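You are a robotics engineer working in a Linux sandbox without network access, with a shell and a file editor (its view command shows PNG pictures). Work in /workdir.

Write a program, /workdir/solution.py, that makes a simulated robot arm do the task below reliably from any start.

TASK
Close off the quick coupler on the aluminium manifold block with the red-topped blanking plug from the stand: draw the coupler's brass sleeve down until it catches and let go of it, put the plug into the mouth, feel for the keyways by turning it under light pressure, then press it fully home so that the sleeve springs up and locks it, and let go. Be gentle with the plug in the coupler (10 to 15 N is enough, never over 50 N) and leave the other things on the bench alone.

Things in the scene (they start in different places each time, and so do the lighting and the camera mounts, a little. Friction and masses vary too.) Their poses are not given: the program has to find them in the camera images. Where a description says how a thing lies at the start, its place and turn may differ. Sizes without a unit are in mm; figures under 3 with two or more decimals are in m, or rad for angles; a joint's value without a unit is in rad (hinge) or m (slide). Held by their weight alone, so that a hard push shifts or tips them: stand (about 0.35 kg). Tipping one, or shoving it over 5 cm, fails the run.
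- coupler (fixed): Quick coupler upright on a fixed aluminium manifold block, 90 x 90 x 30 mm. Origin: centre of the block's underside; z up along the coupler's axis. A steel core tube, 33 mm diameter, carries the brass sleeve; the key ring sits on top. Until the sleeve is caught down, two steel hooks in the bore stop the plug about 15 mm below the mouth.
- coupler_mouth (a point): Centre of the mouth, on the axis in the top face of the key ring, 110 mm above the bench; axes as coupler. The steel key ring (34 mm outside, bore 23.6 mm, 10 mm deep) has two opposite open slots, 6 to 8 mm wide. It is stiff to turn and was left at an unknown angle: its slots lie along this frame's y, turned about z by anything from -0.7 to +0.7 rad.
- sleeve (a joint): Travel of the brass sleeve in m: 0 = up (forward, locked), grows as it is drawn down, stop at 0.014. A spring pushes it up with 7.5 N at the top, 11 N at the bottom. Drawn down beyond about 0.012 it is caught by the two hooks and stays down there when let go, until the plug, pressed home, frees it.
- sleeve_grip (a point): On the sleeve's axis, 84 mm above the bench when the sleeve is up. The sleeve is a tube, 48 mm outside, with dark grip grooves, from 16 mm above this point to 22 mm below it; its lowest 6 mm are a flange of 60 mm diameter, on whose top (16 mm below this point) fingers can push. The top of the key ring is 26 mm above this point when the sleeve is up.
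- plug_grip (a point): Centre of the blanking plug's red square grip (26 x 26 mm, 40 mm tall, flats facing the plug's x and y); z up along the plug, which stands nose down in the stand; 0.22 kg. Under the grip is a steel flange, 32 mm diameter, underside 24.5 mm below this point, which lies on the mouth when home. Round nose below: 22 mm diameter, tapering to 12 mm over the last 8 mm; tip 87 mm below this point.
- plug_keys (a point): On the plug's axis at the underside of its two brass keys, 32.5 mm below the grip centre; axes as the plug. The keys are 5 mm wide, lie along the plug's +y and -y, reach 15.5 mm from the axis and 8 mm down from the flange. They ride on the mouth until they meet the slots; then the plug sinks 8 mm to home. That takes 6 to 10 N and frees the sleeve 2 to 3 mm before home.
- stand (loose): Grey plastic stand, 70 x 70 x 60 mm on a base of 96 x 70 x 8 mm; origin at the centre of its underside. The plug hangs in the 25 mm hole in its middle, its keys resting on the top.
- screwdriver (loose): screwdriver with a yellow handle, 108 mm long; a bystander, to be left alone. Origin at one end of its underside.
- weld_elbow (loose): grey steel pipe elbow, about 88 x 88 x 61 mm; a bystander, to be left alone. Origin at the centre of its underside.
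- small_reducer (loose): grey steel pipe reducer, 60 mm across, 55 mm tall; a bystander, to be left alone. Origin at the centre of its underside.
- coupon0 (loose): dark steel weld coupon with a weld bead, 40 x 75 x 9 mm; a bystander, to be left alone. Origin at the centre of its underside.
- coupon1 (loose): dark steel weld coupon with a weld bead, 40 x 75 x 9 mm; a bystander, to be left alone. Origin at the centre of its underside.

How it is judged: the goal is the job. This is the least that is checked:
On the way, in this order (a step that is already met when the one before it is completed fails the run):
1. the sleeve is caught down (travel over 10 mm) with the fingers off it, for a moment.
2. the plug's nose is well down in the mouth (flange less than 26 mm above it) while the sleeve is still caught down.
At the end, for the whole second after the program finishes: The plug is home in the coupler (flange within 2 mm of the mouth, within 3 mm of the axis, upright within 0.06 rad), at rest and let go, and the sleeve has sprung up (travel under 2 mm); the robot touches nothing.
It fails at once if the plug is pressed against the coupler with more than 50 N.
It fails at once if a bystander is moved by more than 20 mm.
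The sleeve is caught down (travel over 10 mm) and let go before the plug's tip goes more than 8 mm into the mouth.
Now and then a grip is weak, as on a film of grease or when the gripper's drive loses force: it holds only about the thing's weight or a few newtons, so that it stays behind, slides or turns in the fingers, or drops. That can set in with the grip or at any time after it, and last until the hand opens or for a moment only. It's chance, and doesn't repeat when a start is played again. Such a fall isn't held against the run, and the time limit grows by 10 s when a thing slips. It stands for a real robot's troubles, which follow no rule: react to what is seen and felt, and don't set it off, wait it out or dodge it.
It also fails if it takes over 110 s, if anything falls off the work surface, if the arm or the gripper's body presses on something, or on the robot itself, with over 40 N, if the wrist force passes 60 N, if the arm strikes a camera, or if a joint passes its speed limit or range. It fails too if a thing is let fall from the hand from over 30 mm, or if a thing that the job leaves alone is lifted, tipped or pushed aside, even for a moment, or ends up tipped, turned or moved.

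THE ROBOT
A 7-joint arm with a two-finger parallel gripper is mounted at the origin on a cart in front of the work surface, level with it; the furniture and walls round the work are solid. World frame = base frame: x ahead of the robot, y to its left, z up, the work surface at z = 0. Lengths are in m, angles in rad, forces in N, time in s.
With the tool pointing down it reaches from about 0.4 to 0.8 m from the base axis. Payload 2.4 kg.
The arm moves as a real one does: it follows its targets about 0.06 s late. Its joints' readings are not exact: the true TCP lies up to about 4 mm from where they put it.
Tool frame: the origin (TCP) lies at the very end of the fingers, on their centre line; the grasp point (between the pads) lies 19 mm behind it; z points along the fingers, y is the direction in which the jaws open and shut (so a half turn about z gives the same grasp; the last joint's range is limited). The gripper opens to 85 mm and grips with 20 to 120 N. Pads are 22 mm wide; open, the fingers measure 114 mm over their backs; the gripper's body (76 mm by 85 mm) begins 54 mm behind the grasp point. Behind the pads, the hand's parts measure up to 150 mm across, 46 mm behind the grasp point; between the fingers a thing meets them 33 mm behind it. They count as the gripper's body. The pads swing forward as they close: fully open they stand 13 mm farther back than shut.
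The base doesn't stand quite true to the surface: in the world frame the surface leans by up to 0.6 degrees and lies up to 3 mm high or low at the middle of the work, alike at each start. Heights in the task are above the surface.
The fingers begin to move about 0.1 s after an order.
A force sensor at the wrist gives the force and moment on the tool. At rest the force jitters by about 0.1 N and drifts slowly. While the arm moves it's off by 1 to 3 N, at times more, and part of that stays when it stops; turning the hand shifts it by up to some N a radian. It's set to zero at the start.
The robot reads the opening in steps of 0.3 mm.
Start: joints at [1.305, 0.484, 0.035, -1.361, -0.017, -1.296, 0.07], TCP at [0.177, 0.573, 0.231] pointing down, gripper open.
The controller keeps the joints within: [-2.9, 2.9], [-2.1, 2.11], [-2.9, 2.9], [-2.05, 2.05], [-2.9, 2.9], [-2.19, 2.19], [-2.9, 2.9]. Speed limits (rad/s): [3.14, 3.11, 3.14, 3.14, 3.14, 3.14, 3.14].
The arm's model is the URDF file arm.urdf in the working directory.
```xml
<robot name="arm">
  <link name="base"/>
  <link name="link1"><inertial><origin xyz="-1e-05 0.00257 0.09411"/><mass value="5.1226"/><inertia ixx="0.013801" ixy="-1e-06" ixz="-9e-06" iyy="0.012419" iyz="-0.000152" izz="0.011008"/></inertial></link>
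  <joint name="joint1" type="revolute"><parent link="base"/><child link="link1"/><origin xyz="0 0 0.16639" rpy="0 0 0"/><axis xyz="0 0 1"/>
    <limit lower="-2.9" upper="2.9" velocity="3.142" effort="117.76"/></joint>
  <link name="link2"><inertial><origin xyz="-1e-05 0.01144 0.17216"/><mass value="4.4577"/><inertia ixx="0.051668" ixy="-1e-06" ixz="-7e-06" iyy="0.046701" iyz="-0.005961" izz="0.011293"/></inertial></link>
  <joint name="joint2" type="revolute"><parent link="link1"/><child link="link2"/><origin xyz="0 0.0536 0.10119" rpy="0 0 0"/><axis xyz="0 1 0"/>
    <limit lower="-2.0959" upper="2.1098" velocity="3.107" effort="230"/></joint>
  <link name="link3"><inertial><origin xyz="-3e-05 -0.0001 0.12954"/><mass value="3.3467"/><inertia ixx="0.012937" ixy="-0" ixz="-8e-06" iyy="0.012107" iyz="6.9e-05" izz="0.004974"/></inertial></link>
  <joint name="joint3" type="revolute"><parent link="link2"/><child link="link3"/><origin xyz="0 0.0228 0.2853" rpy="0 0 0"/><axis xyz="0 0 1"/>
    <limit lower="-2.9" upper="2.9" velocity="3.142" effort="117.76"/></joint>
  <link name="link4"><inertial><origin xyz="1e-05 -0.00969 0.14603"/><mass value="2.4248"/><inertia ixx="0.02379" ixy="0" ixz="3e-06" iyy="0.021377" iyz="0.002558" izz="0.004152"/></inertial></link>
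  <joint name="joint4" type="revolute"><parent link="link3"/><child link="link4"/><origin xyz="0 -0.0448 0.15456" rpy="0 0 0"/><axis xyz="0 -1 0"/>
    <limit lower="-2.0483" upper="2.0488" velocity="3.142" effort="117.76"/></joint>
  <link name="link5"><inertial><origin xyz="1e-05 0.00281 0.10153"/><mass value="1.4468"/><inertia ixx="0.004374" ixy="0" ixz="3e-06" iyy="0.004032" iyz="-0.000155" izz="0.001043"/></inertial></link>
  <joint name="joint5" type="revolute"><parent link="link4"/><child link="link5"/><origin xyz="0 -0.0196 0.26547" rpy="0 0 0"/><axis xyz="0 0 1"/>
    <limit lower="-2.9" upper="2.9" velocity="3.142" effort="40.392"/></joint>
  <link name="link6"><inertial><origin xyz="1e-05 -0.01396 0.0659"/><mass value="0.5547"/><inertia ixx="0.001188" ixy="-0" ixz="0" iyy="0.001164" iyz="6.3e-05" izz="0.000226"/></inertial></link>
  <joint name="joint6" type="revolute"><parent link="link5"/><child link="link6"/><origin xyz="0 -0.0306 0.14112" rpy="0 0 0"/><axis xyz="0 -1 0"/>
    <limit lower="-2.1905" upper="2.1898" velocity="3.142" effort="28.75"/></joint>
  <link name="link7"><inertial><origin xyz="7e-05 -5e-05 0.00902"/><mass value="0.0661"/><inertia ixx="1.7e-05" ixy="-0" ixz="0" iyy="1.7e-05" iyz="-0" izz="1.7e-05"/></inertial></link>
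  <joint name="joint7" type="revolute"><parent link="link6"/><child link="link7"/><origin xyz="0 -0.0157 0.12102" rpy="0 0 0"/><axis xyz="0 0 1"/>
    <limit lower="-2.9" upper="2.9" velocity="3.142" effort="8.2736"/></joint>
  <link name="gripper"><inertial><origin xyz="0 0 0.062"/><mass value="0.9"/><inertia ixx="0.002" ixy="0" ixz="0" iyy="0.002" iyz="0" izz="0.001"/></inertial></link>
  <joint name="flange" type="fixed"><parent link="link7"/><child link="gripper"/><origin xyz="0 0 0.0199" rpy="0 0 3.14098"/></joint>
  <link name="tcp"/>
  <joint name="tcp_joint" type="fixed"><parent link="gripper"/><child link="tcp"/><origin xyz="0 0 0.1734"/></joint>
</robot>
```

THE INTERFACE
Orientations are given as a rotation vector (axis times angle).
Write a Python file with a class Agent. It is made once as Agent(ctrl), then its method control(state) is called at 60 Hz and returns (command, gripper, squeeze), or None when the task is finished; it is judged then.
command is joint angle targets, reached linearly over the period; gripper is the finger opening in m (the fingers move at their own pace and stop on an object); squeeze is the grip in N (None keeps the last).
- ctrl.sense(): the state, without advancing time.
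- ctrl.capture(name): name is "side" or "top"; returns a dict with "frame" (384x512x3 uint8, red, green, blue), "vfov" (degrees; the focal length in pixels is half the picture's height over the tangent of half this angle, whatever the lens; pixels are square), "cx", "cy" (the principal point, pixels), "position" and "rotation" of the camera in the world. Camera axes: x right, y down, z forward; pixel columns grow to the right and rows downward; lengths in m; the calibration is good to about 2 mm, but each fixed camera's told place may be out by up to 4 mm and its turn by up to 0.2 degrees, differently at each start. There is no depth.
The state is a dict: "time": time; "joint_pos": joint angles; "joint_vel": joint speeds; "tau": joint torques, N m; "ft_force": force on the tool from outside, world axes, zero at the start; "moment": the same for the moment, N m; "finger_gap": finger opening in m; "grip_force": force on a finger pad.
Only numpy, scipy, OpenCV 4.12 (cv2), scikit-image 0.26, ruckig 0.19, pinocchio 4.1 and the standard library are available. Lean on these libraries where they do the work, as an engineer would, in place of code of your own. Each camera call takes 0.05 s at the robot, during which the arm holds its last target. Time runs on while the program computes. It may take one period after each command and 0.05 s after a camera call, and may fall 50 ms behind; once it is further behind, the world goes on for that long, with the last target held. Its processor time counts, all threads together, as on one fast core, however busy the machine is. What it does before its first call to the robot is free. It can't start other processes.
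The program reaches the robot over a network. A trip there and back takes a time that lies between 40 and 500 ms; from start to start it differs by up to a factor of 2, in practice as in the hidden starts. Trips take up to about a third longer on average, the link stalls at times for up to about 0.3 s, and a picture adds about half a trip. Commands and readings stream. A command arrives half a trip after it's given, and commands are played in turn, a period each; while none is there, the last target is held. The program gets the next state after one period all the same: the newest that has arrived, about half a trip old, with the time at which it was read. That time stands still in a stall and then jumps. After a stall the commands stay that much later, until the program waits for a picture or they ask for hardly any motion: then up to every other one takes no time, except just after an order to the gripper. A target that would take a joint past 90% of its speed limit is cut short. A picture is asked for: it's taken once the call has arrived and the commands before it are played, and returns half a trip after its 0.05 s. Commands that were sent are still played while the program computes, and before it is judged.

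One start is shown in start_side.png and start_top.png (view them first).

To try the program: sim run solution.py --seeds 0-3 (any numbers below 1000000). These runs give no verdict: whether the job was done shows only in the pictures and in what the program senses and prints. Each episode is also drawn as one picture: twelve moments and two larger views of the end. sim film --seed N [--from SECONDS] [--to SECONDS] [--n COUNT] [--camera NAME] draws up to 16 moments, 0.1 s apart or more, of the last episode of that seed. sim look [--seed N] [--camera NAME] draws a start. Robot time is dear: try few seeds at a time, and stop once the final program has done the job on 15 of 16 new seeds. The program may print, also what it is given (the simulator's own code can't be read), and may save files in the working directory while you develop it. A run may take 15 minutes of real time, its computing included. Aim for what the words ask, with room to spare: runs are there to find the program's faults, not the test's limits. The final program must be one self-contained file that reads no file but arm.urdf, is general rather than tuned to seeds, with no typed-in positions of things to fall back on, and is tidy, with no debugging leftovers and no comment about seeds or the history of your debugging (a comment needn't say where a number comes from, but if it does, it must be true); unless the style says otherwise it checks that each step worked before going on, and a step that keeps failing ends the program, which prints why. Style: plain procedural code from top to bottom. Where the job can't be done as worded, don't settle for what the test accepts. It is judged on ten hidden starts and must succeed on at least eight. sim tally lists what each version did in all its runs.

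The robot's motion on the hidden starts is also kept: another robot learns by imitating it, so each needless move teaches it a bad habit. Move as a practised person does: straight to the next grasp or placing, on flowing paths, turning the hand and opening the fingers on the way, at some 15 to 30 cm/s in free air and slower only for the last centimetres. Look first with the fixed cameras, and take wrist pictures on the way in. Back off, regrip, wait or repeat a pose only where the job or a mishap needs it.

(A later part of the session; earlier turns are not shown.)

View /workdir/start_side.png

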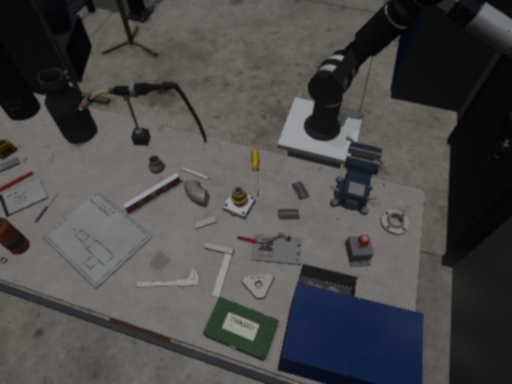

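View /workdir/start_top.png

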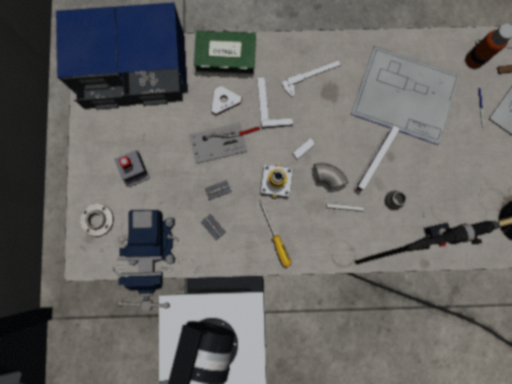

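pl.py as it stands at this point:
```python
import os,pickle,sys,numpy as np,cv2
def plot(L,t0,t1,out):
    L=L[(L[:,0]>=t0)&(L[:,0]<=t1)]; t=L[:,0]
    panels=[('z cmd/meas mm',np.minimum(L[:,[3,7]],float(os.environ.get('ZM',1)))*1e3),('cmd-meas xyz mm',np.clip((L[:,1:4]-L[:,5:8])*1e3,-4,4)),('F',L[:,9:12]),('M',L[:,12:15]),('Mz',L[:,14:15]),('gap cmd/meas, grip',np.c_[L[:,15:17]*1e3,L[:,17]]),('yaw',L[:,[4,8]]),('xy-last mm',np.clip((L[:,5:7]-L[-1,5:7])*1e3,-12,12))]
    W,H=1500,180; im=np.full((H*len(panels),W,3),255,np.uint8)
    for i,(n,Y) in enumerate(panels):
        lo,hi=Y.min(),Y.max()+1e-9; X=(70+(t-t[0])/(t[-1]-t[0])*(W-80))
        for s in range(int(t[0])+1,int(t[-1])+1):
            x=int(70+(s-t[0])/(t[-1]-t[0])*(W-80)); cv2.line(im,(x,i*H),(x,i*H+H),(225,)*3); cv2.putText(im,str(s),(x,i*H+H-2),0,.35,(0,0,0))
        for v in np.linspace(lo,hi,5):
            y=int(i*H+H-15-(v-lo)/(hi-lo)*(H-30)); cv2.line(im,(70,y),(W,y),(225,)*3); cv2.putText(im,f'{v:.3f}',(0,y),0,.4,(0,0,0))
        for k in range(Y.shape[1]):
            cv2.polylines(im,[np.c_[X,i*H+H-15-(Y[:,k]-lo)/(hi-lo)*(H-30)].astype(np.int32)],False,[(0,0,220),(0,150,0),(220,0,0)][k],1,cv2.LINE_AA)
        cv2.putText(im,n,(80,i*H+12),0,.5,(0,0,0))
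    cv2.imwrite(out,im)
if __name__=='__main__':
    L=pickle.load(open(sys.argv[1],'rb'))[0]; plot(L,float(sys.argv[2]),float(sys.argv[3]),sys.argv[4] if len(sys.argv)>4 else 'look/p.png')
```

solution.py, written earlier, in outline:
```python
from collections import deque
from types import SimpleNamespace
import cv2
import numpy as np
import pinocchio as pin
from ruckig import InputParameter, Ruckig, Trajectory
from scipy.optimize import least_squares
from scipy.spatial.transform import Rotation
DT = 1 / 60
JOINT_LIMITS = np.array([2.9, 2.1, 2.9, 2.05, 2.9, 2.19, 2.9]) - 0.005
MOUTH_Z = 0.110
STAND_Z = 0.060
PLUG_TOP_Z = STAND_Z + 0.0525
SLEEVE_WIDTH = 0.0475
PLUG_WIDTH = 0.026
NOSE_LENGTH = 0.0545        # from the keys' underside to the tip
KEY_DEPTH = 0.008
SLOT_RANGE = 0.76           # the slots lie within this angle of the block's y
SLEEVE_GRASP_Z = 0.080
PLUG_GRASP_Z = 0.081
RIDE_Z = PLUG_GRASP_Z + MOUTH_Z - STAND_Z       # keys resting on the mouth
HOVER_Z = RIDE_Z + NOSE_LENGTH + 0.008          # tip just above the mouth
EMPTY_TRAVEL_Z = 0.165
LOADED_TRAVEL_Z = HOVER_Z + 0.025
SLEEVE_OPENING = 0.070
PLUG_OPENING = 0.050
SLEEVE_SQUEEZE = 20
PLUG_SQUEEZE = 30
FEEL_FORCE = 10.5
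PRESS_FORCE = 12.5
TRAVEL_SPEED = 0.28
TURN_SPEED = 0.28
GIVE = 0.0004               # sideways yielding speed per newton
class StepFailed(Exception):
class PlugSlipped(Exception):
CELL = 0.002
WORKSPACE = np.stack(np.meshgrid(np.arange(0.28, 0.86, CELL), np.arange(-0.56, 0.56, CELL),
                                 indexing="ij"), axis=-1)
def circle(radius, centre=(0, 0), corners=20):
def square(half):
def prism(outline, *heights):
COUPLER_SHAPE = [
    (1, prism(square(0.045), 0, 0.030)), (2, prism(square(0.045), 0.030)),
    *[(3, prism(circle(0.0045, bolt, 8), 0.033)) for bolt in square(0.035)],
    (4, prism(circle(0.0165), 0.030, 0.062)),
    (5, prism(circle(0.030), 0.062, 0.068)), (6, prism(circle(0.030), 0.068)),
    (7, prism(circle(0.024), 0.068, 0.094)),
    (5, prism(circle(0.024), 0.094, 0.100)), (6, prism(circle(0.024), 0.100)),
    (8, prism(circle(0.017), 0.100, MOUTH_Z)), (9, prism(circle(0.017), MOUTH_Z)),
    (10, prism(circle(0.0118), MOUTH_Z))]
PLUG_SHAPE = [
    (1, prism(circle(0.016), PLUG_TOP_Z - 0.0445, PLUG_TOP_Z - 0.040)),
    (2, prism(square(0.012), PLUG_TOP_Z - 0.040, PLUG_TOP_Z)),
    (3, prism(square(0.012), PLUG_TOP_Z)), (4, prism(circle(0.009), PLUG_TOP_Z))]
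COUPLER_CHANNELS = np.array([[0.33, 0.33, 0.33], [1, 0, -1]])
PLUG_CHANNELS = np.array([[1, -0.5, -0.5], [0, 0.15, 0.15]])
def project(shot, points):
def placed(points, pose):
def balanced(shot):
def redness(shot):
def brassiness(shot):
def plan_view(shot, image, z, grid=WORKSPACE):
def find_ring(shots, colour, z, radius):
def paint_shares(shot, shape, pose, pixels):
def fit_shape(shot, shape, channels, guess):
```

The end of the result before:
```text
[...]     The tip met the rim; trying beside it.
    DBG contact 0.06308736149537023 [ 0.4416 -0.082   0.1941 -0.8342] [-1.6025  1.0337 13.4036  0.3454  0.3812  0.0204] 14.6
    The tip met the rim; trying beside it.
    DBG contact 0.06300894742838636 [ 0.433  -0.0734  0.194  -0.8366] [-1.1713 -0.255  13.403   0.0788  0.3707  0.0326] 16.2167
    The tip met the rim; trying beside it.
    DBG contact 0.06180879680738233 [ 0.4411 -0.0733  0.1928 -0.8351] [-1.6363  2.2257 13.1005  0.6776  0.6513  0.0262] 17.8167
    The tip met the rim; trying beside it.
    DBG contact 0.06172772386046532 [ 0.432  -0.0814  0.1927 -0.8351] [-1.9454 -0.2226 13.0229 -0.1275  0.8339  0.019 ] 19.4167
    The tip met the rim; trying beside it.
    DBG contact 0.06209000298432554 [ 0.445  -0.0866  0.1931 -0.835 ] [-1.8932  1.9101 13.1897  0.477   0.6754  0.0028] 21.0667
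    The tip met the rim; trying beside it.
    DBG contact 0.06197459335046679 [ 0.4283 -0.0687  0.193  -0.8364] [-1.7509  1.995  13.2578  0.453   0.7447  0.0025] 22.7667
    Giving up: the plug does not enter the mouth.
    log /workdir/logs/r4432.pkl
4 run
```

```bash
cd /workdir; python3 -c "
from solution import *
import pickle
o=[]
for n in (8618,319,3376,4432):
  L,sh=pickle.load(open(f'logs/r{n}.pkl','rb'));r=[]
  for s in sh[-2:]:
    u,v=project(s,np.array([.53,-.02,.0])).astype(int); r.append(cv2.resize(cv2.convertScaleAbs(s['frame'][v-50:v+45,u-90:u+90,::-1],alpha=1.4),None,fx=4,fy=4,interpolation=cv2.INTER_CUBIC))
  o.append(np.hstack(r))
cv2.imwrite('look/z.png',np.vstack(o))"; python3 pl.py logs/r4432.pkl 9 16
```

View /workdir/look/z.png

View /workdir/look/p.png

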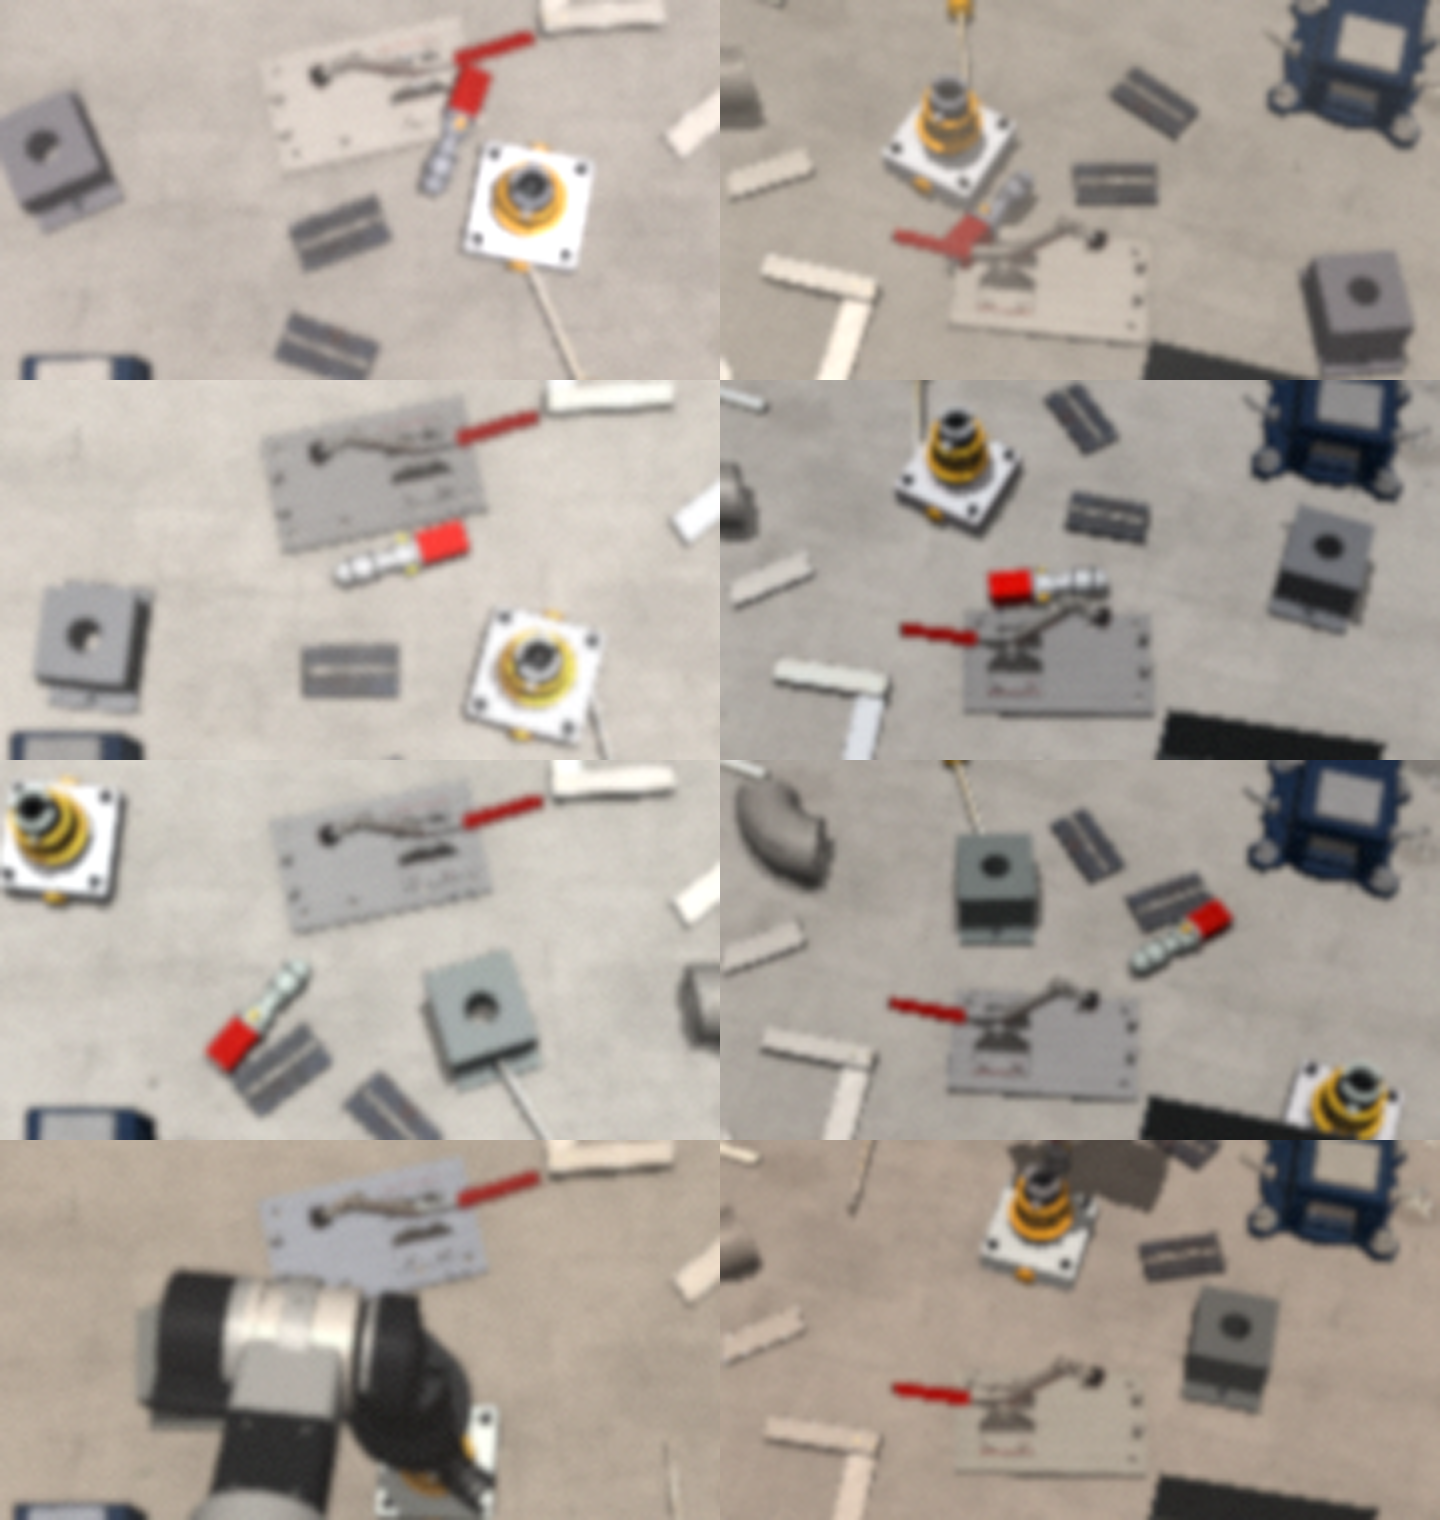

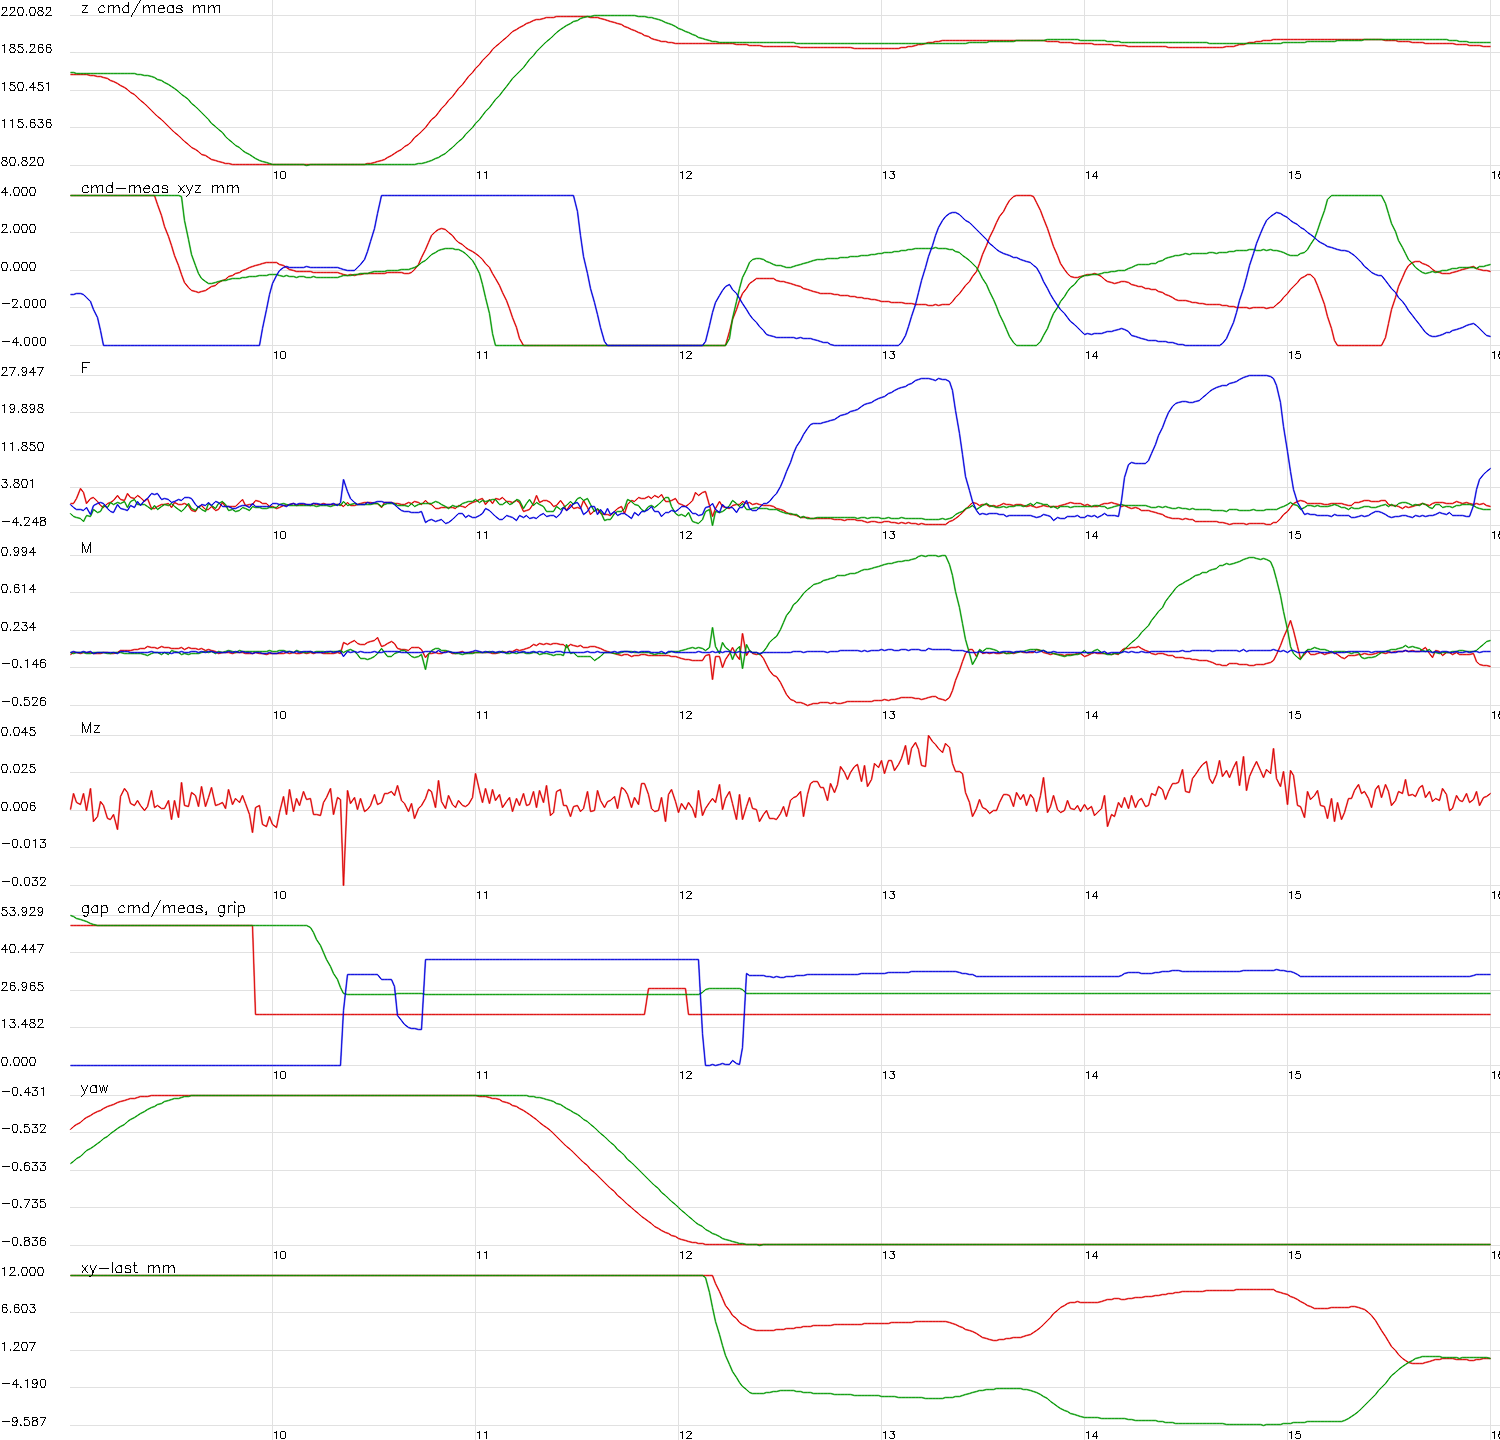

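```bash
cd /workdir; sim film --seed 17 --from 11.9 --to 13.4 --n 6 --camera side; python3 -c "
from solution import *
import pickle
L,sh=pickle.load(open(f'logs/r4432.pkl','rb'));s=sh[-1]
u,v=project(s,np.array([.435,-.077,.14])).astype(int); cv2.imwrite('look/z.png',cv2.resize(cv2.convertScaleAbs(s['frame'][v-45:v+35,u-40:u+40,::-1],alpha=2),None,fx=10,fy=10,interpolation=cv2.INTER_CUBIC))"
```

View /workdir/look/z.png

```text
picture: /workdir/pics/part_0_17.png
```

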